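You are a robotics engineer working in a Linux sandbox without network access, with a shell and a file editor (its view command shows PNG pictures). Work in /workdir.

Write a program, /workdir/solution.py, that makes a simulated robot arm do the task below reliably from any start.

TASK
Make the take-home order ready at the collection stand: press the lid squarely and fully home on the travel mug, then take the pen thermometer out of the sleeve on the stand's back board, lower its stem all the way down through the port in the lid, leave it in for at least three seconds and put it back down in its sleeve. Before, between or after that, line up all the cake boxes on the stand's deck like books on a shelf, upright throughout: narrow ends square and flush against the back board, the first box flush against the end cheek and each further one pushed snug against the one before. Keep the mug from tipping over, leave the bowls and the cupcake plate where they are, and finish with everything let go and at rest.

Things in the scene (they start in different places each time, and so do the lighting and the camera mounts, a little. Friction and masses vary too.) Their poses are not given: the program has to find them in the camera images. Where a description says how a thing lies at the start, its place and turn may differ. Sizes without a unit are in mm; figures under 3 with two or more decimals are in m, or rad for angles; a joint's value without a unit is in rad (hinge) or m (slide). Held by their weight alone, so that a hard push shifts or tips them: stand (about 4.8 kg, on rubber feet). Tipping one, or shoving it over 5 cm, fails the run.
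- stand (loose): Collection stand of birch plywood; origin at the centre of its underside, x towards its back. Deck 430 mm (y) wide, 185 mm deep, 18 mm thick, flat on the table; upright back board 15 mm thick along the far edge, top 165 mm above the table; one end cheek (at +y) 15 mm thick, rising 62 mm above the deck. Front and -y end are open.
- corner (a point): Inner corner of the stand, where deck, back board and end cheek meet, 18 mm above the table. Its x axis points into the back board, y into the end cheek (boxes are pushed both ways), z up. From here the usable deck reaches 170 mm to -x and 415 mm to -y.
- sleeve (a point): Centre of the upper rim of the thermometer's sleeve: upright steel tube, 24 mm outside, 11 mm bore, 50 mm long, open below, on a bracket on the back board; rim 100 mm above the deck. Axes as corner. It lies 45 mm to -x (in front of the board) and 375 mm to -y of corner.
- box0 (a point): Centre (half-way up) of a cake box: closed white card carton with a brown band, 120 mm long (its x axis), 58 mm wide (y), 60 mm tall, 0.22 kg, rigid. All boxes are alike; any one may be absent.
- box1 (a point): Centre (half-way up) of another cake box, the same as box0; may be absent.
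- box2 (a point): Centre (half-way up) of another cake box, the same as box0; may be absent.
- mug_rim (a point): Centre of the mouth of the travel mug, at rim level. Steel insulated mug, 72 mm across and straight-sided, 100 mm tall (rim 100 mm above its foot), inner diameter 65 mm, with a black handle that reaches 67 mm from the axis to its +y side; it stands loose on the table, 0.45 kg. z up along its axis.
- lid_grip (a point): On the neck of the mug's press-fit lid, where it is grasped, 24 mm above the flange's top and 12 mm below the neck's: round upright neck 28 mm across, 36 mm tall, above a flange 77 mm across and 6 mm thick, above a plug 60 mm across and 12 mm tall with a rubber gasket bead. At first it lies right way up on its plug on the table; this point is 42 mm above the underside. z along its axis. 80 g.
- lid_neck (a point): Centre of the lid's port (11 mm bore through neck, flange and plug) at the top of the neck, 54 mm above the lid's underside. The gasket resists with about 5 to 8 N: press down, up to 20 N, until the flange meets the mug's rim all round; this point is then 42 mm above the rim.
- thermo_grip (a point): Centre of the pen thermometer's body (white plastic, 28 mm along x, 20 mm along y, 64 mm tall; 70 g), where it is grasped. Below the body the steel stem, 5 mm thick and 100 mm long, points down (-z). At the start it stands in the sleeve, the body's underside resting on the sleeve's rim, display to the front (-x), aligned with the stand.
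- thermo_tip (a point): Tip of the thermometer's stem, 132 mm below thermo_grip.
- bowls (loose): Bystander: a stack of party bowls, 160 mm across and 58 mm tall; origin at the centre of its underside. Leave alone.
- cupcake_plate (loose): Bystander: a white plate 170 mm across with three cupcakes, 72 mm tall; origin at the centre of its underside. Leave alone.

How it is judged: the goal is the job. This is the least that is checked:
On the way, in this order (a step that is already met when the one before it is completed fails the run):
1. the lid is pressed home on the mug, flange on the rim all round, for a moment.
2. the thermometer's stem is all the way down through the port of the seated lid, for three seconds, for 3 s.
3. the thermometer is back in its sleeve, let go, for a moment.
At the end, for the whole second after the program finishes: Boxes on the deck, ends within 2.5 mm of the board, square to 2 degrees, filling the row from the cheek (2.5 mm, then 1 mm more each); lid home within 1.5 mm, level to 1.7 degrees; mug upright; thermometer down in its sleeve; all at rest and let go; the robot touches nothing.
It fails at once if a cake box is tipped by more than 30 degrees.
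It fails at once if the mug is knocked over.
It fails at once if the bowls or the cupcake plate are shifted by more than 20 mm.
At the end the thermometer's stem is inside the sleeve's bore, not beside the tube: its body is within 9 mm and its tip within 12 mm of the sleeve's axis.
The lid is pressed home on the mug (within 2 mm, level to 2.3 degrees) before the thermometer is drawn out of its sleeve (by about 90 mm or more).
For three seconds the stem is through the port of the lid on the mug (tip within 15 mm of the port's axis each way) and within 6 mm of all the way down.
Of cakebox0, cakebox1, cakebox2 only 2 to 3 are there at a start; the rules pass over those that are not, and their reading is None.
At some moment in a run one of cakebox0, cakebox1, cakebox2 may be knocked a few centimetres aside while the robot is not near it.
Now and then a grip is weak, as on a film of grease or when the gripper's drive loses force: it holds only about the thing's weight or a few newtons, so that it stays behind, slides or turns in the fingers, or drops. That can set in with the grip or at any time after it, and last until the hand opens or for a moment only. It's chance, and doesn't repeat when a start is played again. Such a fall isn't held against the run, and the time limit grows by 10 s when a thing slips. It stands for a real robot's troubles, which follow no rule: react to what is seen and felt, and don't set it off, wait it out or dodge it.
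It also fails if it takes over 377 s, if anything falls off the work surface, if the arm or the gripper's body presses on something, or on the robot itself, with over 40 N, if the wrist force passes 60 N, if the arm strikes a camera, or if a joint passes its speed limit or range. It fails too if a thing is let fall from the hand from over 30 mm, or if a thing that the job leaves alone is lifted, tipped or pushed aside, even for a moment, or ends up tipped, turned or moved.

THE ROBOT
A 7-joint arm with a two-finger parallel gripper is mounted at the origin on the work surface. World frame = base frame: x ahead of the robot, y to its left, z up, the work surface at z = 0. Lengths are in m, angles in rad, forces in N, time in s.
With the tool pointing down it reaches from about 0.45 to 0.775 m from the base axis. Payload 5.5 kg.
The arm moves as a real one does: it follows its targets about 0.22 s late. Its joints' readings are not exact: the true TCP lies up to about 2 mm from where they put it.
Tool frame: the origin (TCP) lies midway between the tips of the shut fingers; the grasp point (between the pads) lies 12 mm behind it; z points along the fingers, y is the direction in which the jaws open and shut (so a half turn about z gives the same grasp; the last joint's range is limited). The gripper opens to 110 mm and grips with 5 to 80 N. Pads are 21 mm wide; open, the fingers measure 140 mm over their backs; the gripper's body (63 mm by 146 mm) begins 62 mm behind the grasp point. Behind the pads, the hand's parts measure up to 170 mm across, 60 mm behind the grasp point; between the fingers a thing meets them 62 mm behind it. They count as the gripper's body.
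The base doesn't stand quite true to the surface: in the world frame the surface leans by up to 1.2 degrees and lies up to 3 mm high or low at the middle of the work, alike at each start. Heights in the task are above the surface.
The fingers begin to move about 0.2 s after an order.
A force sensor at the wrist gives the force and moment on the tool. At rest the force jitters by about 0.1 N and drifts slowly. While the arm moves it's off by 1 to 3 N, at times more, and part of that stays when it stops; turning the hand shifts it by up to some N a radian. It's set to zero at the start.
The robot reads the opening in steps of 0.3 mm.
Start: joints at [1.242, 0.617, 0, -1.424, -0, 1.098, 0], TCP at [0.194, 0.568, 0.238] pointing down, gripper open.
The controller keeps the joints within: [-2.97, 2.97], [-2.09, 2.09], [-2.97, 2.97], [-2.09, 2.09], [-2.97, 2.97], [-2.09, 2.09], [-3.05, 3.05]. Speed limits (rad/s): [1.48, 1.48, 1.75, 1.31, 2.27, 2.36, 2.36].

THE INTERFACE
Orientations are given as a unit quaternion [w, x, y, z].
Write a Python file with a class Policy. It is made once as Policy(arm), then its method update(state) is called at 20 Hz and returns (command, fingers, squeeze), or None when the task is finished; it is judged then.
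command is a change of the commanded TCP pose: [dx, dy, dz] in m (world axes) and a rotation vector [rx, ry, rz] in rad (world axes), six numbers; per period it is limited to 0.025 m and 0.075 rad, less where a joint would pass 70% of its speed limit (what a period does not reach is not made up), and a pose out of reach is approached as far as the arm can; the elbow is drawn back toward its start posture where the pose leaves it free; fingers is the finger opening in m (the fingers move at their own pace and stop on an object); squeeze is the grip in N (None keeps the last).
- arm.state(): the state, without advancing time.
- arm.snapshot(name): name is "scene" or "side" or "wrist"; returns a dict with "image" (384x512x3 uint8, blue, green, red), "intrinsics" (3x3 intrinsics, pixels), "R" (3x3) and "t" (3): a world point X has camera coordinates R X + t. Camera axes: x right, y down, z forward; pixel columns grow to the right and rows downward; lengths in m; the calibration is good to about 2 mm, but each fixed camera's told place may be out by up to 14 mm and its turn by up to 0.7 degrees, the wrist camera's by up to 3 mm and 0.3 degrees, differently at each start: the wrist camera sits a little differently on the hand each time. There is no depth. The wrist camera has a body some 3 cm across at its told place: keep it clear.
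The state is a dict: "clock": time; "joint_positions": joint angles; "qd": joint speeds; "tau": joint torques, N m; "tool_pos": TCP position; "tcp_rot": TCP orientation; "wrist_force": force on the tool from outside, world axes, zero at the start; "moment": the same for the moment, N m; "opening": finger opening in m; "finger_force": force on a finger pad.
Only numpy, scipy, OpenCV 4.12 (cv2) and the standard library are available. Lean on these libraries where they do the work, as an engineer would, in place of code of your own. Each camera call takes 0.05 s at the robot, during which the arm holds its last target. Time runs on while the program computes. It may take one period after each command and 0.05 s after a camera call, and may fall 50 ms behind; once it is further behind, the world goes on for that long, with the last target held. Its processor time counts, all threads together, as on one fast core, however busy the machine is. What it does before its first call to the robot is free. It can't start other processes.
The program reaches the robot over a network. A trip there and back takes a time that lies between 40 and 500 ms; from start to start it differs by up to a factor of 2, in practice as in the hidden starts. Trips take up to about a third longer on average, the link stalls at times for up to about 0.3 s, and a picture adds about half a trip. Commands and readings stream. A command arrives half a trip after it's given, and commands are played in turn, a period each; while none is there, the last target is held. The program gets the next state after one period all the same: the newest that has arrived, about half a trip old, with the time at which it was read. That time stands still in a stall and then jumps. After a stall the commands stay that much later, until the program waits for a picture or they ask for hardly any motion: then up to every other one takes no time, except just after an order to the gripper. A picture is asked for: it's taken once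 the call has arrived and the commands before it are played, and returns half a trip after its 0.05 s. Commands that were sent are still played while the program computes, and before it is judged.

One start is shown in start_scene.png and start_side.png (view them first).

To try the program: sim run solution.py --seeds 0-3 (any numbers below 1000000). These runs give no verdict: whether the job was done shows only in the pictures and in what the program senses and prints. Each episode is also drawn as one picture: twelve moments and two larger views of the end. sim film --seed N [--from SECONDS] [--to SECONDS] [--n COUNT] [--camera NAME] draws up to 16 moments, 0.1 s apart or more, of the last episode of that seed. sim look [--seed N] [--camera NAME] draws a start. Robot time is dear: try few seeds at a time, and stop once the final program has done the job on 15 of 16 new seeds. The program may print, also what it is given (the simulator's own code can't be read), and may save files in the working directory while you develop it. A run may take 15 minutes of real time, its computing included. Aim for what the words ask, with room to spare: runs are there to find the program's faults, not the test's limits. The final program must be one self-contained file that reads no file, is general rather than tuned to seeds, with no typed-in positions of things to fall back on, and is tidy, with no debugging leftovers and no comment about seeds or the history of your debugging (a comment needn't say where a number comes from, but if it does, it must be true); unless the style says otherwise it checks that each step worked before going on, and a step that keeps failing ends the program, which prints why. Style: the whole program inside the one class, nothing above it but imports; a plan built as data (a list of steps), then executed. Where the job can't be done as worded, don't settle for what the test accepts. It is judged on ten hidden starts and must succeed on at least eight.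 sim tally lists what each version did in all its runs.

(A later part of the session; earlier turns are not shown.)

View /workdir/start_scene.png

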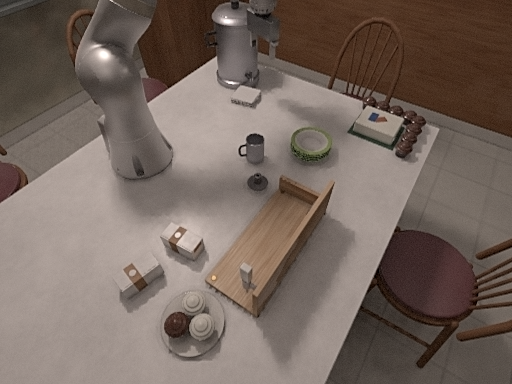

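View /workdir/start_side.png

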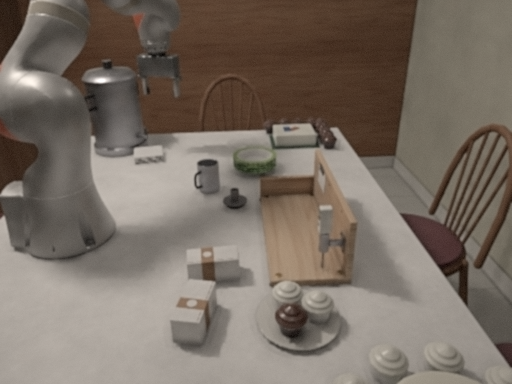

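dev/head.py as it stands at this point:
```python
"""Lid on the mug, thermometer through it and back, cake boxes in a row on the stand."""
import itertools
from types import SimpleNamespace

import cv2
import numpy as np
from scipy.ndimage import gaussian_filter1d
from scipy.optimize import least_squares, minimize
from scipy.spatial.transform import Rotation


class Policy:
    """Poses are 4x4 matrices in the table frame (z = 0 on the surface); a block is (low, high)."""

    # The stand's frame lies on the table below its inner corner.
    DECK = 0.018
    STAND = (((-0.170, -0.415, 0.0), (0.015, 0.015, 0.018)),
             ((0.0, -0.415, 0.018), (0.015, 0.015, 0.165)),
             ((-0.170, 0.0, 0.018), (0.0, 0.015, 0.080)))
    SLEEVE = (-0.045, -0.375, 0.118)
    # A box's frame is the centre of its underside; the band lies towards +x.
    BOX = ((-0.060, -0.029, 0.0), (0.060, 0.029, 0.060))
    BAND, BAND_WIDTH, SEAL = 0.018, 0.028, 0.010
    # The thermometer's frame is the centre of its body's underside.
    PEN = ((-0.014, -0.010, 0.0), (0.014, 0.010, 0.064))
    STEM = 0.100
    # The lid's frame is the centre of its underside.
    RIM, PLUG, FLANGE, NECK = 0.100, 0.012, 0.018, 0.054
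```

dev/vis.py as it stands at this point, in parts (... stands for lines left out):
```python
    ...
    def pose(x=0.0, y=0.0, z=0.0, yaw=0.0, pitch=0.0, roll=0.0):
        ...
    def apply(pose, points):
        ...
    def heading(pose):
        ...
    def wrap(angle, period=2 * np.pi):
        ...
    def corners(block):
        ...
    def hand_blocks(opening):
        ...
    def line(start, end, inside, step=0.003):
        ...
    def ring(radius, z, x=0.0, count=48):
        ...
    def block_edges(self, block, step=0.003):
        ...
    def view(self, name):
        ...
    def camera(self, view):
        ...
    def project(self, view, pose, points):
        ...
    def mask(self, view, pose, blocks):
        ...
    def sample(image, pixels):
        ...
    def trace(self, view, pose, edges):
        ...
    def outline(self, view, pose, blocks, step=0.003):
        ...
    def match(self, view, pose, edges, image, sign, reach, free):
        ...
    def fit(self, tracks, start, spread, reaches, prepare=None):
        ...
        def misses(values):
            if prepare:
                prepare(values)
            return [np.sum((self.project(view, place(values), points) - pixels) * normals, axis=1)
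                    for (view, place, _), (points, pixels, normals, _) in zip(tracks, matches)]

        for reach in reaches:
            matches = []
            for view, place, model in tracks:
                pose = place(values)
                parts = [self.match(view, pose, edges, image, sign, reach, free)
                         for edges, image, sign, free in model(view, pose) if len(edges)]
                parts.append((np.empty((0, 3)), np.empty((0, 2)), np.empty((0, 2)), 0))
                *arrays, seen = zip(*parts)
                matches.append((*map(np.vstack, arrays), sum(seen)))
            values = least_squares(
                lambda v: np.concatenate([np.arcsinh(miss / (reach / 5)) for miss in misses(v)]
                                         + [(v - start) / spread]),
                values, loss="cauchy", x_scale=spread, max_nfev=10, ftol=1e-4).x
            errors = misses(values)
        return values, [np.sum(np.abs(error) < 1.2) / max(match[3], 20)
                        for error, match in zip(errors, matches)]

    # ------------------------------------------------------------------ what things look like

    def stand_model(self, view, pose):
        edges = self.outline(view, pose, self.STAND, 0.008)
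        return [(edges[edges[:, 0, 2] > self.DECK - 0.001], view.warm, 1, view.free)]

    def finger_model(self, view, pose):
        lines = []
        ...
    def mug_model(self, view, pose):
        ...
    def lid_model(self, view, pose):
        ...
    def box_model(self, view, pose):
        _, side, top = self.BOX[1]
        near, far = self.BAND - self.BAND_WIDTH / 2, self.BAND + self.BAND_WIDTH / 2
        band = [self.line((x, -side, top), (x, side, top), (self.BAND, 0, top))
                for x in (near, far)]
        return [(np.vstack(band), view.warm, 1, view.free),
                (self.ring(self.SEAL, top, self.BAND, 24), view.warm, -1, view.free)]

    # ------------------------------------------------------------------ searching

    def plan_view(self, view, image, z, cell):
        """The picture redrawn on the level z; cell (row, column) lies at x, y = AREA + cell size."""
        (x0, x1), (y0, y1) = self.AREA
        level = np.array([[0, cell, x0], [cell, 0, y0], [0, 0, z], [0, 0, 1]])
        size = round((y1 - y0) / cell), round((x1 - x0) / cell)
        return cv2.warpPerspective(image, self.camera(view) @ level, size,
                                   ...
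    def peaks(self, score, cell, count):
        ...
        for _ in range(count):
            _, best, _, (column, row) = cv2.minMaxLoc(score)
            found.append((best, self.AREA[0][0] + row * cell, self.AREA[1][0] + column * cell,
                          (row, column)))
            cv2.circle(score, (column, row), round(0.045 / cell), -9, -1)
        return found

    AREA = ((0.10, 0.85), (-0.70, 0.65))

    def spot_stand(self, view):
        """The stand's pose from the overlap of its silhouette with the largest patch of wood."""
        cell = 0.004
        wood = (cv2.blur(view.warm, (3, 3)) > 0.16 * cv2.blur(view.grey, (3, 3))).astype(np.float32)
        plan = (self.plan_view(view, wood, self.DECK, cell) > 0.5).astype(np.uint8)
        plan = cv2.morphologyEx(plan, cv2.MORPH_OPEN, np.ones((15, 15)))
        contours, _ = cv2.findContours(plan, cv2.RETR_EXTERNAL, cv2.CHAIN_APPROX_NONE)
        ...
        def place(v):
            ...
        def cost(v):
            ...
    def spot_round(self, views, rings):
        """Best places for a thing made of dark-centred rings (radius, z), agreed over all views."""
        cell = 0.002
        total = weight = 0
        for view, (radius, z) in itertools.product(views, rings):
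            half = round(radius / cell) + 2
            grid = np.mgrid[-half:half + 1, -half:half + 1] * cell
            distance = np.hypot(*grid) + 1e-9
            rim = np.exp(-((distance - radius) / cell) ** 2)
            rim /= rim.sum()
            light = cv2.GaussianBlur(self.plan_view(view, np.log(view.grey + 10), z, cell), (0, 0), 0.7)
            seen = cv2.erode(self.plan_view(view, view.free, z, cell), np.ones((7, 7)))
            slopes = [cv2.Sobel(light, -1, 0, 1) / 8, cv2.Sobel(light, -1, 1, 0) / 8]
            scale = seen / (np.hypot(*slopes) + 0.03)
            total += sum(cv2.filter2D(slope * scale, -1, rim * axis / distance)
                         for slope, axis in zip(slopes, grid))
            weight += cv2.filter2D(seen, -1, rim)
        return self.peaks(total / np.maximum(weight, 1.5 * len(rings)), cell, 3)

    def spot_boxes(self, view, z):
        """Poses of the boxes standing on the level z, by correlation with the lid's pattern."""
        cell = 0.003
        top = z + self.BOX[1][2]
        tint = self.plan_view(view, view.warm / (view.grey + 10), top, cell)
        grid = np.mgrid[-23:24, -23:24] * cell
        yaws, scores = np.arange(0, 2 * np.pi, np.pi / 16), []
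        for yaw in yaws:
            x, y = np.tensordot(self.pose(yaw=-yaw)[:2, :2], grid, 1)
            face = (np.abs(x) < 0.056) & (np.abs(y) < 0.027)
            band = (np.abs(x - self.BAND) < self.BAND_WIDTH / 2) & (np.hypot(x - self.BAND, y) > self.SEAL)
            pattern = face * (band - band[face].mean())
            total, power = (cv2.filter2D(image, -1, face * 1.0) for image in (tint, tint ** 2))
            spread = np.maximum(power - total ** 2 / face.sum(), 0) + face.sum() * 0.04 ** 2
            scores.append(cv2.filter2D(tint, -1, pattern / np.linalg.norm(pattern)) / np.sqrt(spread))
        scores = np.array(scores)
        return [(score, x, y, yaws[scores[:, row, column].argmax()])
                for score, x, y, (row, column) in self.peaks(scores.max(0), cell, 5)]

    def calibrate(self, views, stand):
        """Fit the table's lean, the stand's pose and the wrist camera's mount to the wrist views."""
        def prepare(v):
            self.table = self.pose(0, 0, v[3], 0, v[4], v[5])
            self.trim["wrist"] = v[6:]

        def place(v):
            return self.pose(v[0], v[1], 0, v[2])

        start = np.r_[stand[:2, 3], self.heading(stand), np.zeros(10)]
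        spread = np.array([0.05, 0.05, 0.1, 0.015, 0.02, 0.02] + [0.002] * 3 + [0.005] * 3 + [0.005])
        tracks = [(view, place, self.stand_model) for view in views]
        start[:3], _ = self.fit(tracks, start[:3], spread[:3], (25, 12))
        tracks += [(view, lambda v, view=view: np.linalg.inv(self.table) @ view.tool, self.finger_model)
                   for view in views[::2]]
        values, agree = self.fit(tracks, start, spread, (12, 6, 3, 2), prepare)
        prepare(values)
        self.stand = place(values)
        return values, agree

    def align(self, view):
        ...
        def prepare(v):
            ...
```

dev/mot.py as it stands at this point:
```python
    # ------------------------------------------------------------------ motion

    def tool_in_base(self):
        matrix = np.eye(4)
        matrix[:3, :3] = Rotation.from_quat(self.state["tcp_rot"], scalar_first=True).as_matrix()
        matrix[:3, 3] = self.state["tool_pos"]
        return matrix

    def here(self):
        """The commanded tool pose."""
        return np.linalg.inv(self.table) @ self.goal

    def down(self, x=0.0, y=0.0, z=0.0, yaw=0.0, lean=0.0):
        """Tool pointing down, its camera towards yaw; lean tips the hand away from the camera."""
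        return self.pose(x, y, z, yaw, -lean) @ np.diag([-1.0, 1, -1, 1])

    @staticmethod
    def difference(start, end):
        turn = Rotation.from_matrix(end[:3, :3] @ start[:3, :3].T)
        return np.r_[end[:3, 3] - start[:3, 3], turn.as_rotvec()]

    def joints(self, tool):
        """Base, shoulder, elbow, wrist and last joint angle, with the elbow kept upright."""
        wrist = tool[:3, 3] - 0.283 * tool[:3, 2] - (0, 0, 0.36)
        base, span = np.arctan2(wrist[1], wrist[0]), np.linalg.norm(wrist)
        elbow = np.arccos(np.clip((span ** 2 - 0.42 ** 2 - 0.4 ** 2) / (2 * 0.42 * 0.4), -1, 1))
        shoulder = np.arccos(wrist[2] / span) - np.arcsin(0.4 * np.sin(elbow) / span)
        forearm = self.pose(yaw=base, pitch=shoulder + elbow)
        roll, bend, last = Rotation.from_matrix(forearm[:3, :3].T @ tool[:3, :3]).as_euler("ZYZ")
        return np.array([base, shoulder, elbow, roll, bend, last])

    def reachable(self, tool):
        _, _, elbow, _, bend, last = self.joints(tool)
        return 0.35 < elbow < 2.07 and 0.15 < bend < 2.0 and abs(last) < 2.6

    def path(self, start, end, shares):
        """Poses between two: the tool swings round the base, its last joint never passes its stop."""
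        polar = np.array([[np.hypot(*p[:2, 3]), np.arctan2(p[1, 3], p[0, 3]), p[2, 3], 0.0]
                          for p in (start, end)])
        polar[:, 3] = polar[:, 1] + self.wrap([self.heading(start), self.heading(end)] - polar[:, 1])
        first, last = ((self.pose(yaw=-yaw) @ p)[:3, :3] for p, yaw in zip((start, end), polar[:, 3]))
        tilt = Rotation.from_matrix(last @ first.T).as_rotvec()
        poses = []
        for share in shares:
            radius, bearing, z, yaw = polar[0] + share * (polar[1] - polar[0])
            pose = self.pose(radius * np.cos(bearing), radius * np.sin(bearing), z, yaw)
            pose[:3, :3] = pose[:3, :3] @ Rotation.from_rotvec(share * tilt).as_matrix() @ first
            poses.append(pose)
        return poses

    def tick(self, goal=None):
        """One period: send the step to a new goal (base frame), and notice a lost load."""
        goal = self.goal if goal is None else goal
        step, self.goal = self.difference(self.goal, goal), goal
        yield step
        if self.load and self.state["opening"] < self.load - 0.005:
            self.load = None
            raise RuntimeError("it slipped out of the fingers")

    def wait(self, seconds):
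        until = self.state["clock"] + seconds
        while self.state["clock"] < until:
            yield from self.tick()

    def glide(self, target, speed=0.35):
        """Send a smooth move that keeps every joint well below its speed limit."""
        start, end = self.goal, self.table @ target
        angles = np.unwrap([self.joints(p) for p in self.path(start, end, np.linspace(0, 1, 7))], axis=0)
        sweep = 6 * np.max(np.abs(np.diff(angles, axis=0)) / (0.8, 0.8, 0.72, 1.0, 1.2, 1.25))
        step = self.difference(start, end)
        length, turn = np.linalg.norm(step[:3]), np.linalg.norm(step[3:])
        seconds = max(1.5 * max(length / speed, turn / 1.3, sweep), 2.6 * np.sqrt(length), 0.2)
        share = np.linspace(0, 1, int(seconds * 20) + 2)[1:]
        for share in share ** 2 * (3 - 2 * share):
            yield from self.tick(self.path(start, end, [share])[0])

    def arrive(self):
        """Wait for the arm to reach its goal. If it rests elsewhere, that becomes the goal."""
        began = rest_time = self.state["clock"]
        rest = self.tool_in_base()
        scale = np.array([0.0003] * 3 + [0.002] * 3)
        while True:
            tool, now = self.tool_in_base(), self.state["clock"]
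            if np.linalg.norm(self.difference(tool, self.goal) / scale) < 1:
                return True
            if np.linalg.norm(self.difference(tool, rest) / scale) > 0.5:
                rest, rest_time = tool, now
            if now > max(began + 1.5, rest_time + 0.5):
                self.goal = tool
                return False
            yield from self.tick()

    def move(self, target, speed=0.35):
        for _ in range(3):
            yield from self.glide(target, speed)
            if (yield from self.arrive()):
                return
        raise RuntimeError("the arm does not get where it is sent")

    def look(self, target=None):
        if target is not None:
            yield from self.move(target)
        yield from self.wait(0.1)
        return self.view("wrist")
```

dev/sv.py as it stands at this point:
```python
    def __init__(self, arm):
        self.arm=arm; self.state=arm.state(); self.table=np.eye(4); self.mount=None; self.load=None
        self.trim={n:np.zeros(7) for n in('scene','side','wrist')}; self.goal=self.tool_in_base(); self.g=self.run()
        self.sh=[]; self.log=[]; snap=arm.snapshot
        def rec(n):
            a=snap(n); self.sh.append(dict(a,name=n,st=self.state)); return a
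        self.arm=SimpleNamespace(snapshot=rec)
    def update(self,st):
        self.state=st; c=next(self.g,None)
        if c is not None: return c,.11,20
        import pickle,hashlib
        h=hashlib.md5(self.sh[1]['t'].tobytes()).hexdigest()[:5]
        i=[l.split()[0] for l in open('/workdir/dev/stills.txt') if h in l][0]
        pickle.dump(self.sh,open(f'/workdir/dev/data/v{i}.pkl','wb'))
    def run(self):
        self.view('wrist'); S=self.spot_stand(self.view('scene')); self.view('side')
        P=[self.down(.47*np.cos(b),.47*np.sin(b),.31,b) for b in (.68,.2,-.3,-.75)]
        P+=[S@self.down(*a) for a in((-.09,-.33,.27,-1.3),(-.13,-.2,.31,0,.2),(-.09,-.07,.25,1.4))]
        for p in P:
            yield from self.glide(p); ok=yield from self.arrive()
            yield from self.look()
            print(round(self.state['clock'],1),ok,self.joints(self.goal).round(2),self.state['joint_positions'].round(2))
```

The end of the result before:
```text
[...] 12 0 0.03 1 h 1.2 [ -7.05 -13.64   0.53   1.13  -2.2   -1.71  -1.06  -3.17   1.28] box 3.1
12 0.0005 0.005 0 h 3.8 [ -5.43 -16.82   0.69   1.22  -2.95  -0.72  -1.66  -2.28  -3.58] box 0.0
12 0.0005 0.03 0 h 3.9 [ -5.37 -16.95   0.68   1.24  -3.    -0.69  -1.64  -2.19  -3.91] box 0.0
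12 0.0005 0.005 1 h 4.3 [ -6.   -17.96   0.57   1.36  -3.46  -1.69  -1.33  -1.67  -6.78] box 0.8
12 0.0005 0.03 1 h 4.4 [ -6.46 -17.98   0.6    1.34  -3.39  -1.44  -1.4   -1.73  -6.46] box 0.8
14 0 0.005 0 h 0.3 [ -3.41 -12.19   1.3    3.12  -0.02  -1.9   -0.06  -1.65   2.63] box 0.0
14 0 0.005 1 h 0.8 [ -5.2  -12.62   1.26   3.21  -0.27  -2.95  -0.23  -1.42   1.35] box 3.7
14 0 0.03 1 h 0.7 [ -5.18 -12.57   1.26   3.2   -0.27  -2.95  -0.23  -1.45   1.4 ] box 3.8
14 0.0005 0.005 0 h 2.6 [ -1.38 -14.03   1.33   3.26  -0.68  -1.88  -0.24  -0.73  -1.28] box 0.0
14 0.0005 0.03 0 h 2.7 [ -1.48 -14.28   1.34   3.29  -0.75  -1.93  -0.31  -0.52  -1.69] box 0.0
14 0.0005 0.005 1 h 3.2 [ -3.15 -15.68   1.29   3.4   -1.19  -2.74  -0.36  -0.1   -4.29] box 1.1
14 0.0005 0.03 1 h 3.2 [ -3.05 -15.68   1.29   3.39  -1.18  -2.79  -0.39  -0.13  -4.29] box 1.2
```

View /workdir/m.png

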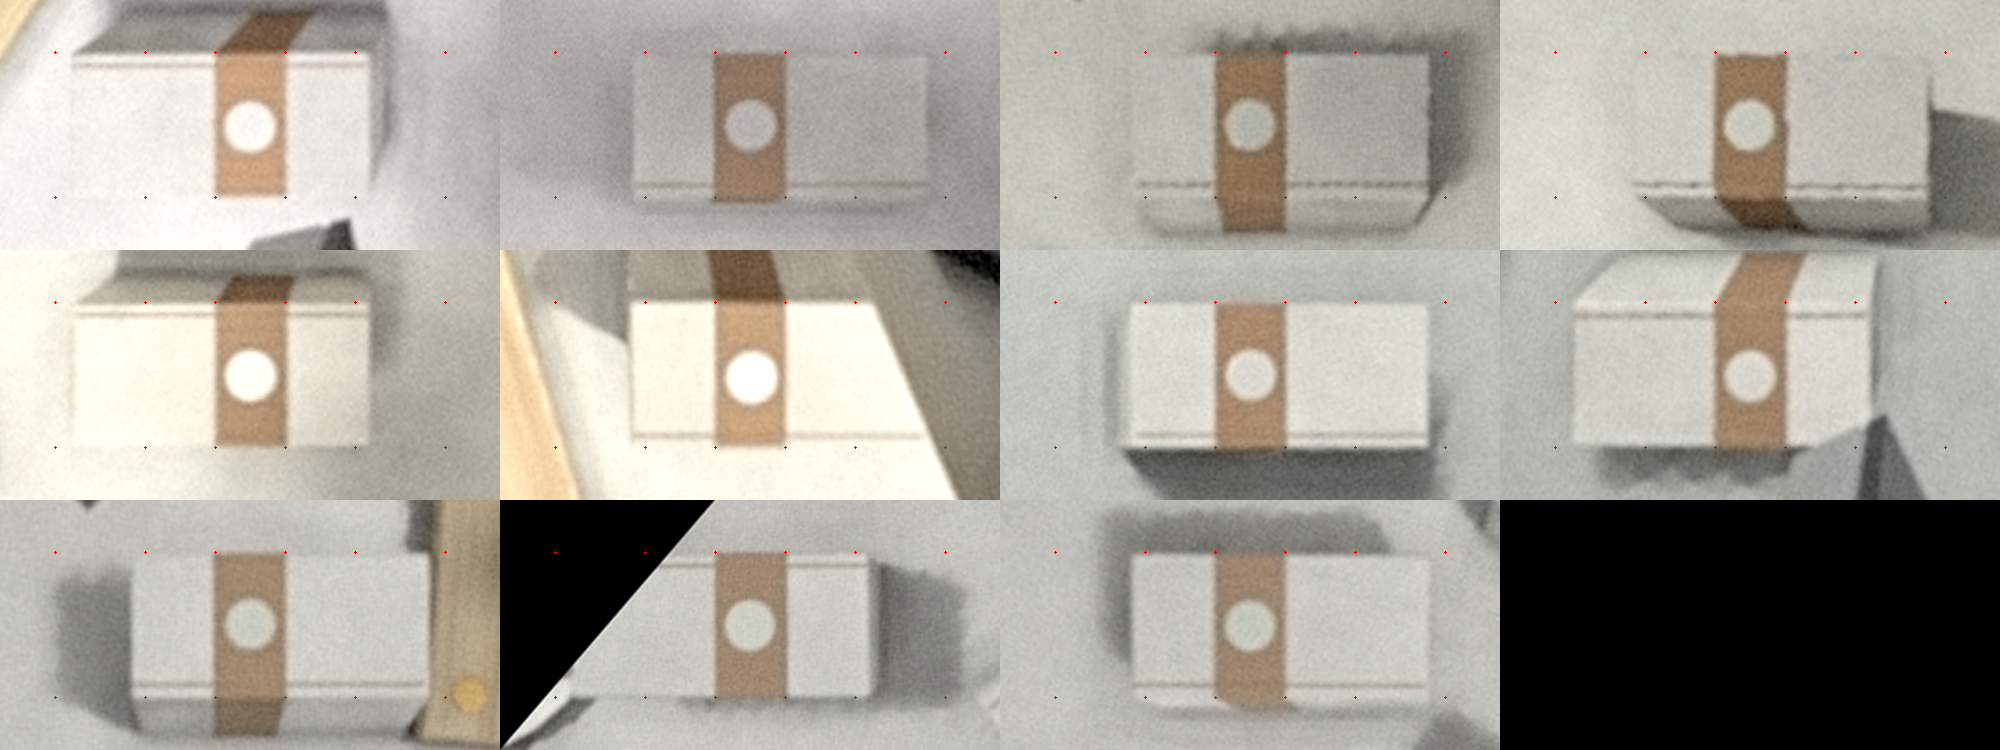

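```bash
cd /workdir/dev; python3 - <<'E'
head='''"""Lid on the mug, thermometer through it and back, cake boxes in a row on the stand."""
import itertools
from types import SimpleNamespace

import cv2
import numpy as np
from scipy.ndimage import gaussian_filter1d
from scipy.optimize import least_squares, minimize
from scipy.spatial.transform import Rotation


class Policy:
    """Poses are 4x4 matrices in the table frame (z = 0 on the surface); a block is (low, high).

    The arm is stiff and its readings come late, so contact forces are bounded by the gripper:
    a lightly held thing slides in the pads, and boxes are pushed by spreading the fingers.
    """

    # The stand's frame lies on the table below its inner corner.
    DECK = 0.018
    STAND = (((-0.170, -0.415, 0.0), (0.015, 0.015, 0.018)),
             ((0.0, -0.415, 0.018), (0.015, 0.015, 0.165)),
             ((-0.170, 0.0, 0.018), (0.0, 0.015, 0.080)))
    SLEEVE = (-0.045, -0.375, 0.118)
    # A box's frame is the centre of its underside; its band lies towards +x, its crease at +y.
    BOX = ((-0.060, -0.029, 0.0), (0.060, 0.029, 0.060))
    BAND, BAND_WIDTH, SEAL, CREASE = 0.012, 0.028, 0.010, 0.024
    # The thermometer's frame is the centre of its body's underside.
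    PEN = ((-0.014, -0.010, 0.0), (0.014, 0.010, 0.064))
    STEM = 0.100
    # The mug's height, and heights above the lid's underside.
    RIM, PLUG, FLANGE, NECK = 0.100, 0.012, 0.018, 0.054
    # Height of the finger tips in each thing's frame when it is grasped.
    BOX_GRIP, PEN_GRIP, LID_GRIP = 0.039, 0.018, 0.031
    FINGER, WIDE = 0.015, 0.110
    CRUISE = 0.215
    AREA = ((0.10, 0.85), (-0.70, 0.65))
    TRIES = 4

    # ------------------------------------------------------------------ plan

    def __init__(self, arm):
        self.arm, self.state = arm, arm.state()
        self.goal = self.tool_in_base()
        self.width, self.width_goal, self.squeeze = self.WIDE, self.WIDE, 10.0
        self.load = None  # opening at which something is held
        self.table = np.eye(4)
        self.mount = None
        self.trim = {name: np.zeros(7) for name in ("scene", "side", "wrist")}
        self.stand = self.mug = self.lid = self.pen_in_hand = None
        self.loose, self.row, self.box_count = [], [], 0
        plan = [("survey the table", self.survey, ()),
                ("press the lid home", self.seat_lid, ()),
                ("put the thermometer through the lid", self.probe_mug, ()),
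                ("put the thermometer back", self.stow_pen, ()),
                ("line up the first box", self.shelve, (1,)),
                ("line up the second box", self.shelve, (2,)),
                ("line up the third box, if any", self.shelve, (3,))]
        self.run = self.execute(plan)

    def update(self, state):
        self.state = state
        command = next(self.run, None)
        if command is None:
            return None
        self.width += np.clip(self.width_goal - self.width, -0.006, 0.006)
        return command, self.width, self.squeeze

    def execute(self, plan):
        for name, action, arguments in plan:
            for attempt in range(1, self.TRIES + 1):
                try:
                    yield from action(*arguments)
                    break
                except RuntimeError as trouble:
                    print(f"{self.state['clock']:.0f} s: try {attempt} to {name} failed: {trouble}")
            else:
                print(f"Giving up: could not {name}.")
                return
        yield from self.wait(0.5)
        print(f"{self.state['clock']:.0f} s: the order is ready.")

'''
task='''    # ------------------------------------------------------------------ survey

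    def survey(self):
        self.view("wrist")
        scene = self.view("scene")
        stand = self.spot_stand(scene)
        views = yield from self.sweep()
        for place in ((-0.09, -0.33, 0.27, -1.3), (-0.13, -0.2, 0.31, 0, 0.2), (-0.09, -0.07, 0.25, 1.4)):
            views.append((yield from self.look(stand @ self.down(*place))))
        self.stand = stand
        self.calibrate(views, [])
        self.mug = self.find_round(views, [(0.0325, self.RIM)], self.mug_model, "mug")
        self.lid = self.find_lid(views)
        self.loose = self.find_boxes(views[1:4])
        things = [(self.mug, self.mug_model), (self.lid, self.lid_model)]
        self.calibrate(views, things + [(box, self.box_model) for box in self.loose])
        for hint in self.spot_boxes(scene, 0):
            if all(self.apart(hint, box) > 0.05 for box in self.loose) and self.within_reach(hint):
                yield from self.look_for_boxes(hint)
        self.box_count = len(self.loose)
        if not 2 <= self.box_count <= 3:
            raise RuntimeError(f"{self.box_count} boxes seen")

    def sweep(self):
        """Wrist pictures along an arc over the work area."""
        yield from self.retreat()
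        yield from self.jaws(self.WIDE)
        views = []
        for bearing in (0.68, 0.2, -0.3, -0.75):
            above = self.pose(yaw=bearing) @ self.down(0.47, 0, 0.31)
            views.append((yield from self.look(above)))
        return views

    def calibrate(self, views, things):
        """Fit the table's lean, the stand's pose and the wrist camera's mount to the wrist views."""
        def prepare(v):
            self.table = self.pose(0, 0, v[3], 0, v[4], v[5])
            self.trim["wrist"] = v[6:13]

        def stand(v):
            return self.pose(v[0], v[1], 0, v[2])

        def hand(view):
            return lambda v: np.linalg.inv(self.table) @ view.tool

        def thing(i):
            return lambda v: self.pose(v[i], v[i + 1], 0, v[i + 2])

        start = np.r_[self.flat(self.stand), np.zeros(10), np.ravel([self.flat(p) for p, _ in things])]
        spread = np.array([0.05, 0.05, 0.1, 0.015, 0.02, 0.02] + [0.002] * 3 + [0.005] * 4
                          + [0.01, 0.01, 0.1] * len(things))
        tracks = [(view, stand, self.stand_model) for view in views]
        if not things:
            prepare(start)
            start[:3], _ = self.fit(tracks, start[:3], spread[:3], (25, 12))
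        tracks += [(view, hand(view), self.finger_model) for view in views[::2]]
        tracks += [(view, thing(13 + 3 * i), model) for i, (pose, model) in enumerate(things)
                   for view in views if self.fit_share(view, pose, model) > 0.6]
        values, agree = self.fit(tracks, start, spread, (12, 6, 3, 2), prepare)
        prepare(values)
        self.stand = stand(values)
        if np.sort(agree[:len(views)])[-3] < 0.6:
            raise RuntimeError("the stand's outline does not fit the pictures")

    def locate(self, views, guess, model, name, free="xy", reaches=(6, 3, 2)):
        """Refine the chosen coordinates of a pose (x, y, z and Yaw, Pitch, Roll in its own frame)."""
        axes = ["xyzYPR".index(letter) for letter in free]

        def place(v):
            return guess @ self.pose(*(v @ np.eye(6)[axes]))

        spread = np.array([0.01] * 3 + [0.1] * 3)[axes]
        values, agree = self.fit([(view, place, model) for view in views], 0 * spread, spread, reaches)
        if max(agree) < 0.55:
            raise RuntimeError(f"the {name} is not seen where it should be")
        return place(values)

    def find_round(self, views, rings, model, name, z=0.0):
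        score, x, y, _ = self.spot_round(views, [(radius, level + z) for radius, level in rings])
        if score < 0.4:
            raise RuntimeError(f"no {name} in sight")
        return self.locate(views, self.pose(x, y, z), model, name)

    def find_lid(self, views, z=0.0):
        return self.find_round(views, [(0.0385, self.FLANGE), (0.0055, self.NECK)], self.lid_model, "lid", z)

    def find_boxes(self, views, z=0.0):
        boxes = []
        for view in views:
            for hint in self.spot_boxes(view, z):
                try:
                    box = self.measure_box(views, view, hint)
                except RuntimeError:
                    continue
                if all(self.apart(box, other) > 0.045 for other in boxes):
                    boxes.append(box)
        return boxes

    def measure_box(self, views, view, hint):
        """A box's pose from a hint at its seal, resting on the table, the deck or the deck's edge."""
        box = self.locate([view], hint @ self.pose(-self.BAND), self.box_model, "box", "xyY")
        turned = box @ self.pose(self.BAND, yaw=np.pi) @ self.pose(-self.BAND)
        box = max((box, turned), key=lambda pose: sum(self.crease(v, pose) for v in views))
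        foot = self.apply(np.linalg.inv(self.stand) @ box, self.grid(self.BOX, 0.01))[:, :2]
        low, high = np.array(self.STAND[0])[:, :2]
        share = np.mean(np.all((foot > low + 0.004) & (foot < high), axis=1))
        box[2, 3] = self.DECK * (1 if share > 0.5 else 0.6 if share > 0.05 else 0)
        return self.locate(views, box, self.box_model, "box", "xyY", (10, 4, 2))

    def look_for_boxes(self, place):
        """Look at a place and bring the list of loose boxes up to date; returns the nearest one."""
        x, y, _ = self.flat(place)
        yield from self.retreat()
        self.width_goal = self.WIDE
        above = self.down(x, y, self.CRUISE, self.facing(place, np.pi))
        seen = self.find_boxes([(yield from self.look(self.pulled_in(above)))])
        seen = [box for box in seen if not self.on_deck(box)]
        self.loose = seen + [box for box in self.loose if self.apart(box, place) > 0.001
                             and all(self.apart(box, other) > 0.055 for other in seen)]
        return min(seen, key=lambda box: self.apart(box, place), default=None)

    # ------------------------------------------------------------------ lid

    def seat_lid(self):
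        home = self.RIM - self.PLUG
        yield from self.retreat()
        if self.lid is None:
            yield from self.search_lid()
        lid, self.lid = self.lid, None
        on_mug = lid[2, 3] > home / 2
        yaws = self.heading(self.stand) + np.array([0, 0.4, -0.4, 0.8, -0.8, 1.2, -1.2, 1.6])
        obstacles = self.obstacles(mug=not on_mug)
        grasp = self.choose([[lid @ self.down(z=self.LID_GRIP, yaw=yaw)] for yaw in yaws], 0.05, obstacles)[0]
        yaw = self.heading(grasp)
        if not on_mug:
            view = yield from self.look(self.down(*self.mug[:2, 3], self.CRUISE, yaw))
            self.mug = self.locate([view], self.mug, self.mug_model, "mug")
        self.width_goal = 0.05
        view = yield from self.look(self.raised(grasp, self.CRUISE))
        lid = self.locate([view], lid, self.lid_model, "lid")
        grasp = self.down(*lid[:2, 3], lid[2, 3] + self.LID_GRIP, yaw)
        yield from self.move(grasp)
        yield from self.grip(0.028, 7)
        held = np.linalg.inv(grasp) @ lid
        if not on_mug:
            above = self.down(*self.mug[:2, 3], self.RIM + 0.025 + self.LID_GRIP, yaw)
            yield from self.glide(self.raised(grasp, above[2, 3]))
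            view = yield from self.look(above)
            lid = self.locate([view], above @ held, self.lid_model, "lid", "xyz", (12, 5, 2))
            held = np.linalg.inv(above) @ lid
            yield from self.move(self.mug @ self.pose(z=self.RIM + 0.002) @ np.linalg.inv(held))
        force = yield from self.press_lid((self.here() @ held)[2, 3] - home)
        yield from self.release(0.05)
        lid = yield from self.inspect_lid()
        self.lid, self.mug = lid, self.pose(*lid[:2, 3])
        if force < 10:
            raise RuntimeError(f"the press only reached {force:.0f} N")

    def press_lid(self, stroke):
        """Press until the force is well above the gasket's; returns the force reached."""
        rest = yield from self.force()
        axis = (0, 0, -1)
        force = yield from self.feel(axis, stroke + 0.003, 0.007, 11, rest)
        if force < 10:
            self.squeeze *= 1.5
            force = yield from self.feel(axis, 0.003, 0.003, 11, rest)
        return force

    def inspect_lid(self):
        """Check from two sides that the lid sits low and level on the mug; returns its pose."""
        above = self.raised(self.here(), self.CRUISE - 0.02)
        self.width_goal = self.WIDE
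        views = [(yield from self.look(above)), (yield from self.look(above @ self.pose(0.03, -0.07, -0.02)))]
        home = self.mug @ self.pose(z=self.RIM - self.PLUG)
        lid = self.locate(views, home, self.lid_model, "lid", "xyzPR", (12, 5, 2))
        high, tilt = lid[2, 3] - home[2, 3], np.degrees(np.arccos(lid[2, 2]))
        if high > 0.002 or tilt > 2:
            raise RuntimeError(f"the lid stands {high * 1000:.1f} mm high and {tilt:.1f} degrees askew")
        return self.pose(*self.apply(lid, (0, 0, self.NECK))[:2], lid[2, 3])

    def search_lid(self):
        self.width_goal = self.WIDE
        view = yield from self.look(self.down(*self.mug[:2, 3], self.CRUISE, self.heading(self.stand)))
        try:
            self.lid = self.find_lid([view], self.RIM - self.PLUG + 0.003)
            if self.apart(self.lid, self.mug) < 0.025:
                return
        except RuntimeError:
            pass
        self.lid = None
        views = [view] + (yield from self.sweep())
        self.mug = self.find_round(views, [(0.0325, self.RIM)], self.mug_model, "mug")
        self.lid = self.find_lid(views)

    # ------------------------------------------------------------------ thermometer

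    def sleeve(self):
        return self.stand @ self.pose(*self.SLEEVE)

    def inspect_pen(self):
        """The pose of the thermometer standing in its sleeve."""
        self.width_goal = self.WIDE
        view = yield from self.look(self.sleeve() @ self.down(-0.06, -0.018, self.CRUISE - self.SLEEVE[2]))
        return self.locate([view], self.sleeve(), self.pen_model, "thermometer", "xyY", (10, 4, 2))

    def take_pen(self):
        yield from self.retreat()
        pen = yield from self.inspect_pen()
        grasp = pen @ self.down(z=self.PEN_GRIP)
        self.width_goal = 0.045
        yield from self.glide(self.raised(grasp, self.CRUISE))
        yield from self.move(grasp)
        yield from self.grip(0.020, 10)
        self.pen_in_hand = np.linalg.inv(grasp) @ pen
        yield from self.look()
        yield from self.move(self.pose(z=self.STEM + 0.012) @ grasp)
        yield from self.look()

    def insert_pen(self, mouth):
        """Lower the stem through a mouth until the body rests on it."""
        hand = np.linalg.inv(self.pen_in_hand)
        level = max(self.here()[2, 3], (mouth @ hand)[2, 3] + self.STEM + 0.012, 0.30)
        yield from self.glide(self.raised(self.here(), level))
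        yield from self.glide(self.raised(mouth @ hand, level))
        yield from self.look(mouth @ self.pose(z=self.STEM + 0.004) @ hand)
        rest = yield from self.force()
        if (yield from self.feel((0, 0, -1), 0.009, 0.008, 3, rest)) > 3:
            raise RuntimeError("the stem does not enter")
        yield from self.move(mouth @ self.pose(z=0.003) @ hand, 0.08)
        rest = yield from self.force()
        if (yield from self.feel((0, 0, -1), 0.008, 0.002, 1.5, rest)) < 1:
            raise RuntimeError("the thermometer does not come to rest")
        yield from self.look()

    def probe_mug(self):
        if not self.load:
            yield from self.take_pen()
        port = self.pose(*self.lid[:2, 3], self.lid[2, 3] + self.NECK, self.heading(self.stand))
        yield from self.insert_pen(port)
        yield from self.wait(3.6)

    def stow_pen(self):
        yield from self.insert_pen(self.sleeve())
        yield from self.release(0.045)
        pen = yield from self.inspect_pen()
        if self.apart(pen, self.sleeve()) > 0.006:
            raise RuntimeError("the thermometer is not centred on its sleeve")

    # ------------------------------------------------------------------ boxes

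    def on_deck(self, box):
        return box[2, 3] > self.DECK - 0.001

    def on_stand(self, box):
        """A box's x, y and skew in the stand's frame, and the corners of its foot."""
        local = np.linalg.inv(self.stand) @ box
        x, y, yaw = self.flat(local)
        return x, y, self.wrap(yaw, np.pi), self.apply(local, self.corners(self.BOX))

    def inspect_row(self):
        yield from self.retreat()
        self.width_goal = self.WIDE
        view = yield from self.look(self.stand @ self.down(-0.105, -0.11, self.CRUISE + 0.015, 0, 0.1))
        boxes = filter(self.on_deck, self.find_boxes([view], self.DECK))
        self.row = sorted(boxes, key=lambda box: -self.on_stand(box)[1])

    def shelve(self, count):
        """Fetch and push boxes until a look at the deck shows a neat row of this many."""
        count = min(count, self.box_count)
        length, width, _ = np.ptp(self.BOX, axis=0)
        if self.row is None:
            yield from self.inspect_row()
        for _ in range(6):
            row, self.row = self.row, None
            x, y, skew = np.array([self.on_stand(box)[:3] for box in row]).reshape(-1, 3).T
            back, side, skew = -x - length / 2, -y - (np.arange(len(row)) + 0.5) * width, np.abs(skew)
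            if np.any(skew > 0.35):
                stray = row.pop(np.flatnonzero(skew > 0.35)[-1])
                yield from self.carry_box(stray, row)
            elif np.any(side > 0.0015 + 0.0005 * np.arange(len(row))) or np.any(skew > 0.02):
                yield from self.push_to_cheek(row[-1], row)
            elif np.any(back > 0.0015):
                yield from self.push_to_board(row[back.argmax()], row)
            elif len(row) < count:
                yield from self.carry_box((yield from self.next_box()), row)
            else:
                self.row = row
                return
            yield from self.inspect_row()
        raise RuntimeError("the row does not come right")

    def next_box(self):
        """The loose box nearest the row, freshly measured."""
        if not self.loose:
            seen = self.find_boxes((yield from self.sweep()))
            self.loose = [box for box in seen if not self.on_deck(box)]
        if not self.loose:
            raise RuntimeError("a box is missing")
        box = yield from self.look_for_boxes(min(self.loose, key=lambda box: self.apart(box, self.stand)))
        if box is None:
            raise RuntimeError("the box is no longer there")
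        self.loose = [other for other in self.loose if other is not box]
        return box

    def carry_box(self, box, row):
        """Set a box on the deck, against the board and a finger's room from the row's end."""
        length, width, _ = np.ptp(self.BOX, axis=0)
        opening, obstacles = width + 0.011, self.obstacles(row)
        nearest = self.facing(box, np.pi) - self.heading(box)
        grasps = [[box @ self.pose(shift) @ self.down(z=self.BOX_GRIP, yaw=yaw)]
                  for shift in (0, 0.012, -0.012) for yaw in (nearest, nearest + np.pi)]
        grasp = self.choose(grasps, opening, obstacles, 0.005)[0]
        held = np.linalg.inv(grasp) @ box
        end = min([self.on_stand(other)[3][:, 1].min() for other in row], default=0.0)
        slot = self.stand @ self.pose(-length / 2 - 0.004, end - 0.022 - width / 2, self.DECK)
        slot = slot @ self.pose(yaw=self.heading(box) - self.heading(grasp))
        place = slot @ np.linalg.inv(held)
        front = self.stand @ self.down(-0.21, -0.25)
        routes = [[self.raised(p, z + self.BOX_GRIP) for p in (grasp, *via, place)]
                  for z in (0.095, 0.2) for via in ((), (front,))]
        route = self.choose(routes, width, obstacles, 0.012, [(held, self.BOX)])

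        self.width_goal = opening
        yield from self.glide(self.raised(grasp, self.CRUISE))
        yield from self.move(self.pose(z=0.04) @ grasp)
        yield from self.move(grasp)
        yield from self.grip(width, 25)
        for waypoint in route[:-1]:
            yield from self.glide(waypoint, 0.3)
        yield from self.move(route[-1], 0.3)
        yield from self.look()
        yield from self.move(self.pose(z=0.004) @ place)
        self.squeeze = 6
        rest = yield from self.force()
        yield from self.feel((0, 0, -1), 0.009, 0.005, 2, rest)
        yield from self.move(self.pose(z=0.001) @ self.here())
        yield from self.feel(self.stand[:3, 0], 0.009, 0.007, 5, rest)
        yield from self.release(width + 0.007, 0.095)
        box = slot @ self.pose()
        yield from self.push_to_cheek(box, row + [box])

    def push_to_cheek(self, box, row):
        x, _, _, foot = self.on_stand(box)
        start = self.down(x + 0.006, foot[:, 1].min() - self.FINGER - 0.006, self.DECK + 0.014, 0, 0.3)
        yield from self.spread_against([self.stand @ start], row)

    def push_to_board(self, box, row):
        _, y, _, foot = self.on_stand(box)
        front = foot[:, 0].min() - self.FINGER - 0.006
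        starts = [self.down(front, y, self.DECK + 0.014, yaw) for yaw in (-np.pi / 2, np.pi / 2)]
        yield from self.spread_against([self.stand @ start for start in starts], row)

    def spread_against(self, starts, row):
        """Lower the shut fingers beside a box and open them, so that one finger's back pushes it."""
        start = self.choose([[start] for start in starts], 0, self.obstacles(row), 0.003)[0]
        self.width_goal = 0
        yield from self.glide(self.raised(start, self.here()[2, 3]))
        yield from self.move(self.raised(start, 0.095))
        yield from self.jaws(0)
        yield from self.move(start)
        yield from self.jaws(self.WIDE, 6)
        yield from self.wait(0.2)
        self.width = self.state["opening"]
        yield from self.jaws(max(self.width - 0.012, 0))
        yield from self.glide(self.raised(start, 0.11))

    # ------------------------------------------------------------------ keeping clear

    def obstacles(self, row=(), mug=True):
        """Known things as (pose, block, radius by which the block is widened)."""
        found = [(self.stand, block, 0) for block in self.STAND]
        found += [(box, self.BOX, 0) for box in (*self.loose, *row)]
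        found.append((self.sleeve(), ((-0.014, -0.014, -0.1), (0.045, 0.014, 0.064)), 0))
        if mug:
            posts = [(0.039, self.RIM), (0.067, self.RIM - 0.008)]
            if self.lid is not None:
                posts += [(0.039, self.RIM + 0.006), (0.014, self.RIM + 0.042)]
            found += [(self.mug, ((0, 0, 0), (0, 0, top)), radius) for radius, top in posts]
        return found

    def choose(self, routes, opening, obstacles, margin=0.012, loads=()):
        """The first route (a list of tool poses) that is within reach and clears the obstacles."""
        camera = np.linalg.inv(self.mount)[:3, 3]
        blocks = (*self.hand_blocks(opening), (camera - 0.016, camera + 0.016))
        points = np.vstack([self.grid(block, 0.012) for block in blocks]
                           + [self.apply(pose, self.grid(block, 0.012)) for pose, block in loads])
        best, most = None, 0.001
        for route in routes:
            poses = route + [pose for start, end in zip(route[1:], route[2:] if False else route[1:]) for pose in ()]
            poses = route + [pose for start, end in zip(route, route[1:])
                             for pose in self.path(start, end, np.linspace(0.04, 0.96, 24))]
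            if not all(self.reachable(self.table @ pose) for pose in route):
                continue
            swept = np.vstack([self.apply(pose, points) for pose in poses])
            room = np.inf
            for pose, (low, high), radius in obstacles:
                local = self.apply(np.linalg.inv(pose), swept)
                out = local - np.clip(local, low, high)
                sideways = np.maximum(np.hypot(out[:, 0], out[:, 1]) - radius, 0)
                room = min(room, np.hypot(sideways, out[:, 2]).min())
            if room >= margin:
                return route
            if room > most:
                best, most = route, room
        if best is None:
            raise RuntimeError("there is no room for the hand")
        return best

    def within_reach(self, place):
        return 0.35 < np.hypot(*place[:2, 3]) < 0.8

    def pulled_in(self, tool):
        """The tool pose moved along its bearing into the arm's comfortable reach."""
        tool = tool.copy()
        radius = np.hypot(*tool[:2, 3])
        tool[:2, 3] *= np.clip(radius, 0.41, 0.74) / radius
        return tool

    def facing(self, thing, period):
        """The heading of a symmetric thing that points most nearly away from the base."""
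        bearing = np.arctan2(thing[1, 3], thing[0, 3])
        return bearing + self.wrap(self.heading(thing) - bearing, period)

    # ------------------------------------------------------------------ gripper and touch

    def jaws(self, width, squeeze=None):
        """Move the fingers until they get to the width or stop on something."""
        self.width_goal, self.squeeze = width, squeeze or self.squeeze
        began = since = self.state["clock"]
        first = last = self.state["opening"]
        while abs(self.state["opening"] - width) > 0.0015:
            now, opening = self.state["clock"], self.state["opening"]
            if abs(opening - last) > 0.0004:
                last, since = opening, now
            stopped = self.state["finger_force"] > 0.7 * self.squeeze and abs(opening - first) > 0.002
            if now > since + 0.2 and (stopped or now > began + 2.5):
                return
            yield from self.tick()

    def grip(self, width, squeeze):
        yield from self.jaws(max(width - 0.025, 0), squeeze)
        opening, force = self.state["opening"], self.state["finger_force"]
        if abs(opening - width) > 0.004 or force < 0.6 * squeeze:
            yield from self.release(width + 0.011)
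            raise RuntimeError(f"poor grip: {opening * 1000:.0f} mm, {force:.1f} N")
        self.load = width

    def release(self, width, height=CRUISE - 0.02):
        self.load, self.width = None, self.state["opening"]
        yield from self.jaws(width, 10)
        yield from self.glide(self.raised(self.here(), max(height, self.here()[2, 3])))

    def retreat(self):
        """Straight up to the height at which the empty hand clears everything."""
        if self.here()[2, 3] < self.CRUISE - 0.001:
            yield from self.glide(self.raised(self.here(), self.CRUISE))

    def force(self):
        """The wrist force at rest."""
        readings = []
        for _ in range(4):
            yield from self.tick()
            readings.append(self.state["wrist_force"])
        return np.mean(readings, axis=0)

    def feel(self, direction, distance, speed, limit, rest):
        """Creep until the force against the motion passes the limit; returns the greatest force."""
        direction = self.table[:3, :3] @ direction
        step, peak = self.pose(*(direction * speed / 20)), 0.0
        for _ in range(round(distance / speed * 20)):
            yield from self.tick(step @ self.goal)
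            peak = max(peak, (rest - self.state["wrist_force"]) @ direction)
            if peak > limit:
                break
        yield from self.arrive()
        return max(peak, (rest - self.state["wrist_force"]) @ direction)

'''.replace("            poses = route + [pose for start, end in zip(route[1:], route[2:] if False else route[1:]) for pose in ()]\n","")
v=open('vis.py').read()
v=v[:v.index('    def calibrate')].rstrip()+'\n'
v=v.replace("    AREA = ((0.10, 0.85), (-0.70, 0.65))\n\n","")
v=v.replace('''    @staticmethod
    def wrap(''','''    def flat(self, pose):
        return pose[0, 3], pose[1, 3], self.heading(pose)

    @staticmethod
    def apart(one, other):
        return np.hypot(*(one[:2, 3] - other[:2, 3]))

    @staticmethod
    def raised(pose, z):
        pose = pose.copy()
        pose[2, 3] = z
        return pose

    @staticmethod
    def grid(block, step):
        axes = [np.linspace(low, high, int((high - low) / step) + 2) for low, high in zip(*block)]
        return np.stack(np.meshgrid(*axes), axis=-1).reshape(-1, 3)

    @staticmethod
    def wrap(''')
v=v.replace('''            values = least_squares(
                lambda v: np.concatenate([np.arcsinh(miss / (reach / 5)) for miss in misses(v)]
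                                         + [(v - start) / spread]),
                values, loss="cauchy", x_scale=spread, max_nfev=10, ftol=1e-4).x
''','''            values = least_squares(
                lambda v: np.r_[np.tanh(np.concatenate(misses(v)) / (reach / 2)), (v - start) / spread],
                values, x_scale=spread, max_nfev=12, ftol=1e-4).x
''')
v=v.replace('''    # ------------------------------------------------------------------ what things look like
''','''    def fit_share(self, view, pose, model):
        """The share of a model's edges that this view shows where the pose puts them."""
        parts = model(view, pose)
        found = sum(len(self.match(view, pose, *part[:3], 3, part[3])[0]) for part in parts)
        return found / sum(len(part[0]) for part in parts)

    # ------------------------------------------------------------------ what things look like
''')
v=v.replace('''        edges = self.outline(view, pose, self.STAND, 0.008)
''','''        eased = [(np.add(low, (0.0004, 0.0004, 0)), np.subtract(high, 0.0004)) for low, high in self.STAND]
        edges = self.outline(view, pose, eased, 0.008)
''')
v=v.replace('''        _, side, top = self.BOX[1]
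        near''','''        side, top = self.BOX[1][1], self.BOX[1][2] + 0.0008
        near''')
v=v.replace('''    # ------------------------------------------------------------------ searching
''','''    def crease(self, view, pose):
        """How clearly the thin brown line along a box's lid shows where this pose puts it."""
        along, across = np.r_[-0.054:-0.006:0.002, 0.030:0.054:0.002], np.array([-0.003, 0, 0.003])
        points = np.stack(np.broadcast_arrays(along[:, None], self.CREASE + across, self.BOX[1][2]), -1)
        pixels = self.project(view, pose, points)
        ridge = self.sample(view.warm - view.grey / 2, pixels) @ (-1, 2, -1)
        return np.sum(ridge * (self.sample(view.free, pixels).min(1) > 0.99))

    def pen_model(self, view, pose):
        return [(self.outline(view, pose, [self.PEN], 0.002), view.warm, -1, view.free)]

    # ------------------------------------------------------------------ searching
''')
v=v.replace('''        """Best places for a thing made''','''        """Best place for a thing made''').replace("len(rings)), cell, 3)","len(rings)), cell, 1)[0]")
a=v.index('    def spot_boxes')
v=v[:a]+'''    def spot_boxes(self, view, z):
        """Poses of the seals of boxes standing on the level z, by correlation with the band."""
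        cell = 0.003
        tint = self.plan_view(view, view.warm / (view.grey + 10), z + self.BOX[1][2], cell)
        grid = np.mgrid[-18:19, -18:19] * cell
        yaws, scores = np.arange(0, np.pi, np.pi / 16), []
        for yaw in yaws:
            x, y = np.tensordot(self.pose(yaw=-yaw)[:2, :2], grid, 1)
            face = (np.abs(x) < 0.044) & (np.abs(y) < 0.027)
            band = (np.abs(x) < self.BAND_WIDTH / 2) & (np.hypot(x, y) > self.SEAL)
            pattern = face * (band - band[face].mean())
            total, power = (cv2.filter2D(image, -1, face * 1.0) for image in (tint, tint ** 2))
            spread = np.maximum(power - total ** 2 / face.sum(), 0) + face.sum() * 0.04 ** 2
            scores.append(cv2.filter2D(tint, -1, pattern / np.linalg.norm(pattern)) / np.sqrt(spread))
        scores = np.array(scores)
        return [self.pose(x, y, z, yaws[scores[:, row, column].argmax()])
                for score, x, y, (row, column) in self.peaks(scores.max(0), cell, 4) if score > 0.76]
'''
open('../solution.py','w').write(head+task+open('mot.py').read()+v)
E
cat > dbg.py <<'E'
import sys,pickle,hashlib,os,numpy as np,types
from types import SimpleNamespace
src={};exec(open('/workdir/solution.py').read(),src);Base=src['Policy']
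np.set_printoptions(precision=1,suppress=True,linewidth=200)
class Policy(Base):
    def __init__(s,arm):
        super().__init__(arm); s.sh=[]; s.log=[]; s.real=arm; s.key=None
        def rec(n):
            a=arm.snapshot(n)
            if n=='scene' and not s.key: s.key=hashlib.md5(a['t'].tobytes()).hexdigest()[:5]
            s.sh.append(dict(a,name=n,st=s.state,ctx={k:getattr(s,k) for k in vars(s) if k in('table','stand','mug','lid','pen_in_hand','mount','goal','load')},trim=dict(s.trim))); return a
        s.arm=SimpleNamespace(snapshot=rec)
    def say(s,*a): print(f"{s.state['clock']:6.1f}",*a)
    def update(s,st):
        try: c=super().update(st)
        except Exception: s.dump(); raise
        s.log.append((st,s.goal,s.width,s.squeeze,s.load))
        if s.load and st['finger_force']<.5*s.squeeze and s.log[-2][0]['finger_force']>=.5*s.squeeze: s.say('finger force',st['finger_force'])
        if c is None or len(s.log)%500==0: s.dump()
        return c
    def dump(s):
        pickle.dump((s.sh,s.log),open(f'/workdir/dev/data/r_{s.key}.pkl','wb'))
    def calibrate(s,v,t):
        super().calibrate(v,t)
        if t: s.say('key',s.key,'table',s.table[2]*1e3,'trim',s.trim['wrist']*1e3,'things',len(t))
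    def fit(s,*a,**k):
        r=super().fit(*a,**k); s.last=r; return r
    def locate(s,views,guess,model,name,*a,**k):
        try: return super().locate(views,guess,model,name,*a,**k)
        finally:
            if name!='box' or len(a)>0 and a[0]!='xyY': s.say('#',len(s.sh)-1,name,a[:1],s.last[0]*1e3,np.round(np.array(s.last[1])*100))
    def feel(s,d,dist,sp,lim,rest):
        p=s.here()[:3,3]; f=yield from super().feel(d,dist,sp,lim,rest)
        s.say('feel',round(dist*1e3,1),'went',round(np.linalg.norm(s.here()[:3,3]-p)*1e3,1),'F',round(f,1),s.state['wrist_force']-rest); return f
    def inspect_row(s):
        yield from super().inspect_row()
        s.say('#',len(s.sh)-1,'row',[np.array([-x*1e3-60,-y*1e3-29-58*i,np.degrees(k)]) for i,(x,y,k,_) in enumerate(map(s.on_stand,s.row))])
    def jaws(s,w,q=None):
        yield from super().jaws(w,q)
        if s.state['finger_force']>1: s.say('jaws',round(s.state['opening']*1e3,1),round(s.state['finger_force'],1))
    def arrive(s):
        g=s.goal; r=yield from super().arrive()
        if not r: s.say('resync',s.difference(g,s.goal)*1e3)
        return r
E
cat > t4.py <<'E'
import pickle,time,sys
exec(open('../solution.py').read())
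np.set_printoptions(precision=1,suppress=True,linewidth=200)
def mk(p,a):
    p.state=a['st'];p.arm=SimpleNamespace(snapshot=lambda n:a);return p.view(a['name'])
for i in (1,8,10,12,14):
  raw=pickle.load(open(f'data/v{i}.pkl','rb'));p=Policy(SimpleNamespace(state=lambda:raw[0]['st']));V=[mk(p,a) for a in raw]
  t=time.time();p.stand=p.spot_stand(V[1]);W=V[3:];p.calibrate(W,[])
  m=p.find_round(W,[(.0325,.1)],p.mug_model,'mug');l=p.find_lid(W);B=p.find_boxes(W[1:4])
  p.calibrate(W,[(m,p.mug_model),(l,p.lid_model)]+[(b,p.box_model) for b in B])
  print(i,p.table[2]*1e3,p.trim['wrist']*1e3,time.time()-t,len(p.spot_boxes(V[1],0)))
  for b in B: print('  ',b[:3,3]*1e3,[round(sum(p.crease(w,q) for w in W[1:4])) for q in (b,b@p.pose(.012,yaw=np.pi)@p.pose(-.012))])
E
OMP_NUM_THREADS=1 python3 t4.py
```

```text
1 [  3.4 -17.  999.8   0.9] [-1.6  2.9 -1.  -4.2  0.6 -2.7 -3. ] 2.503796339035034 2
   [ 421.7 -167.8    0. ] [1881, 18]
   [ 348.7 -366.1    0. ] [1186, 14]
8 [  3.7 -16.6 999.9   0.4] [-0.8  2.6 -1.1  0.4  2.9 -2.7 -1.8] 2.315791130065918 2
   [ 429.4 -228.5    0. ] [1693, -157]
   [ 271.  -339.9    0. ] [1424, -52]
10 [  4.1 -16.7 999.9   0.8] [-1.2  3.1  1.  -4.2 -0.8 -1.5 -2.6] 2.4591376781463623 2
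   [424.  -85.1   0. ] [1917, -138]
   [ 359.4 -252.6    0. ] [1913, -3]
12 [  3.8 -16.1 999.9   0.4] [ 0.6  1.2 -2.5 -1.4 -1.3 -2.5 -0.3] 2.439481496810913 2
   [ 297.1 -350.7    0. ] [1013, 13]
   [ 424.8 -160.4    0. ] [2431, -146]
14 [  2.3 -15.5 999.9   1. ] [ 1.3  3.3 -0.7 -2.7 -0.6 -0.6 -1.2] 2.634552001953125 3
   [ 498.9 -359.9    0. ] [1479, -77]
   [ 432.  -212.5    0. ] [1483, -212]
   [ 331.3 -333.8    0. ] [1637, -117]
```

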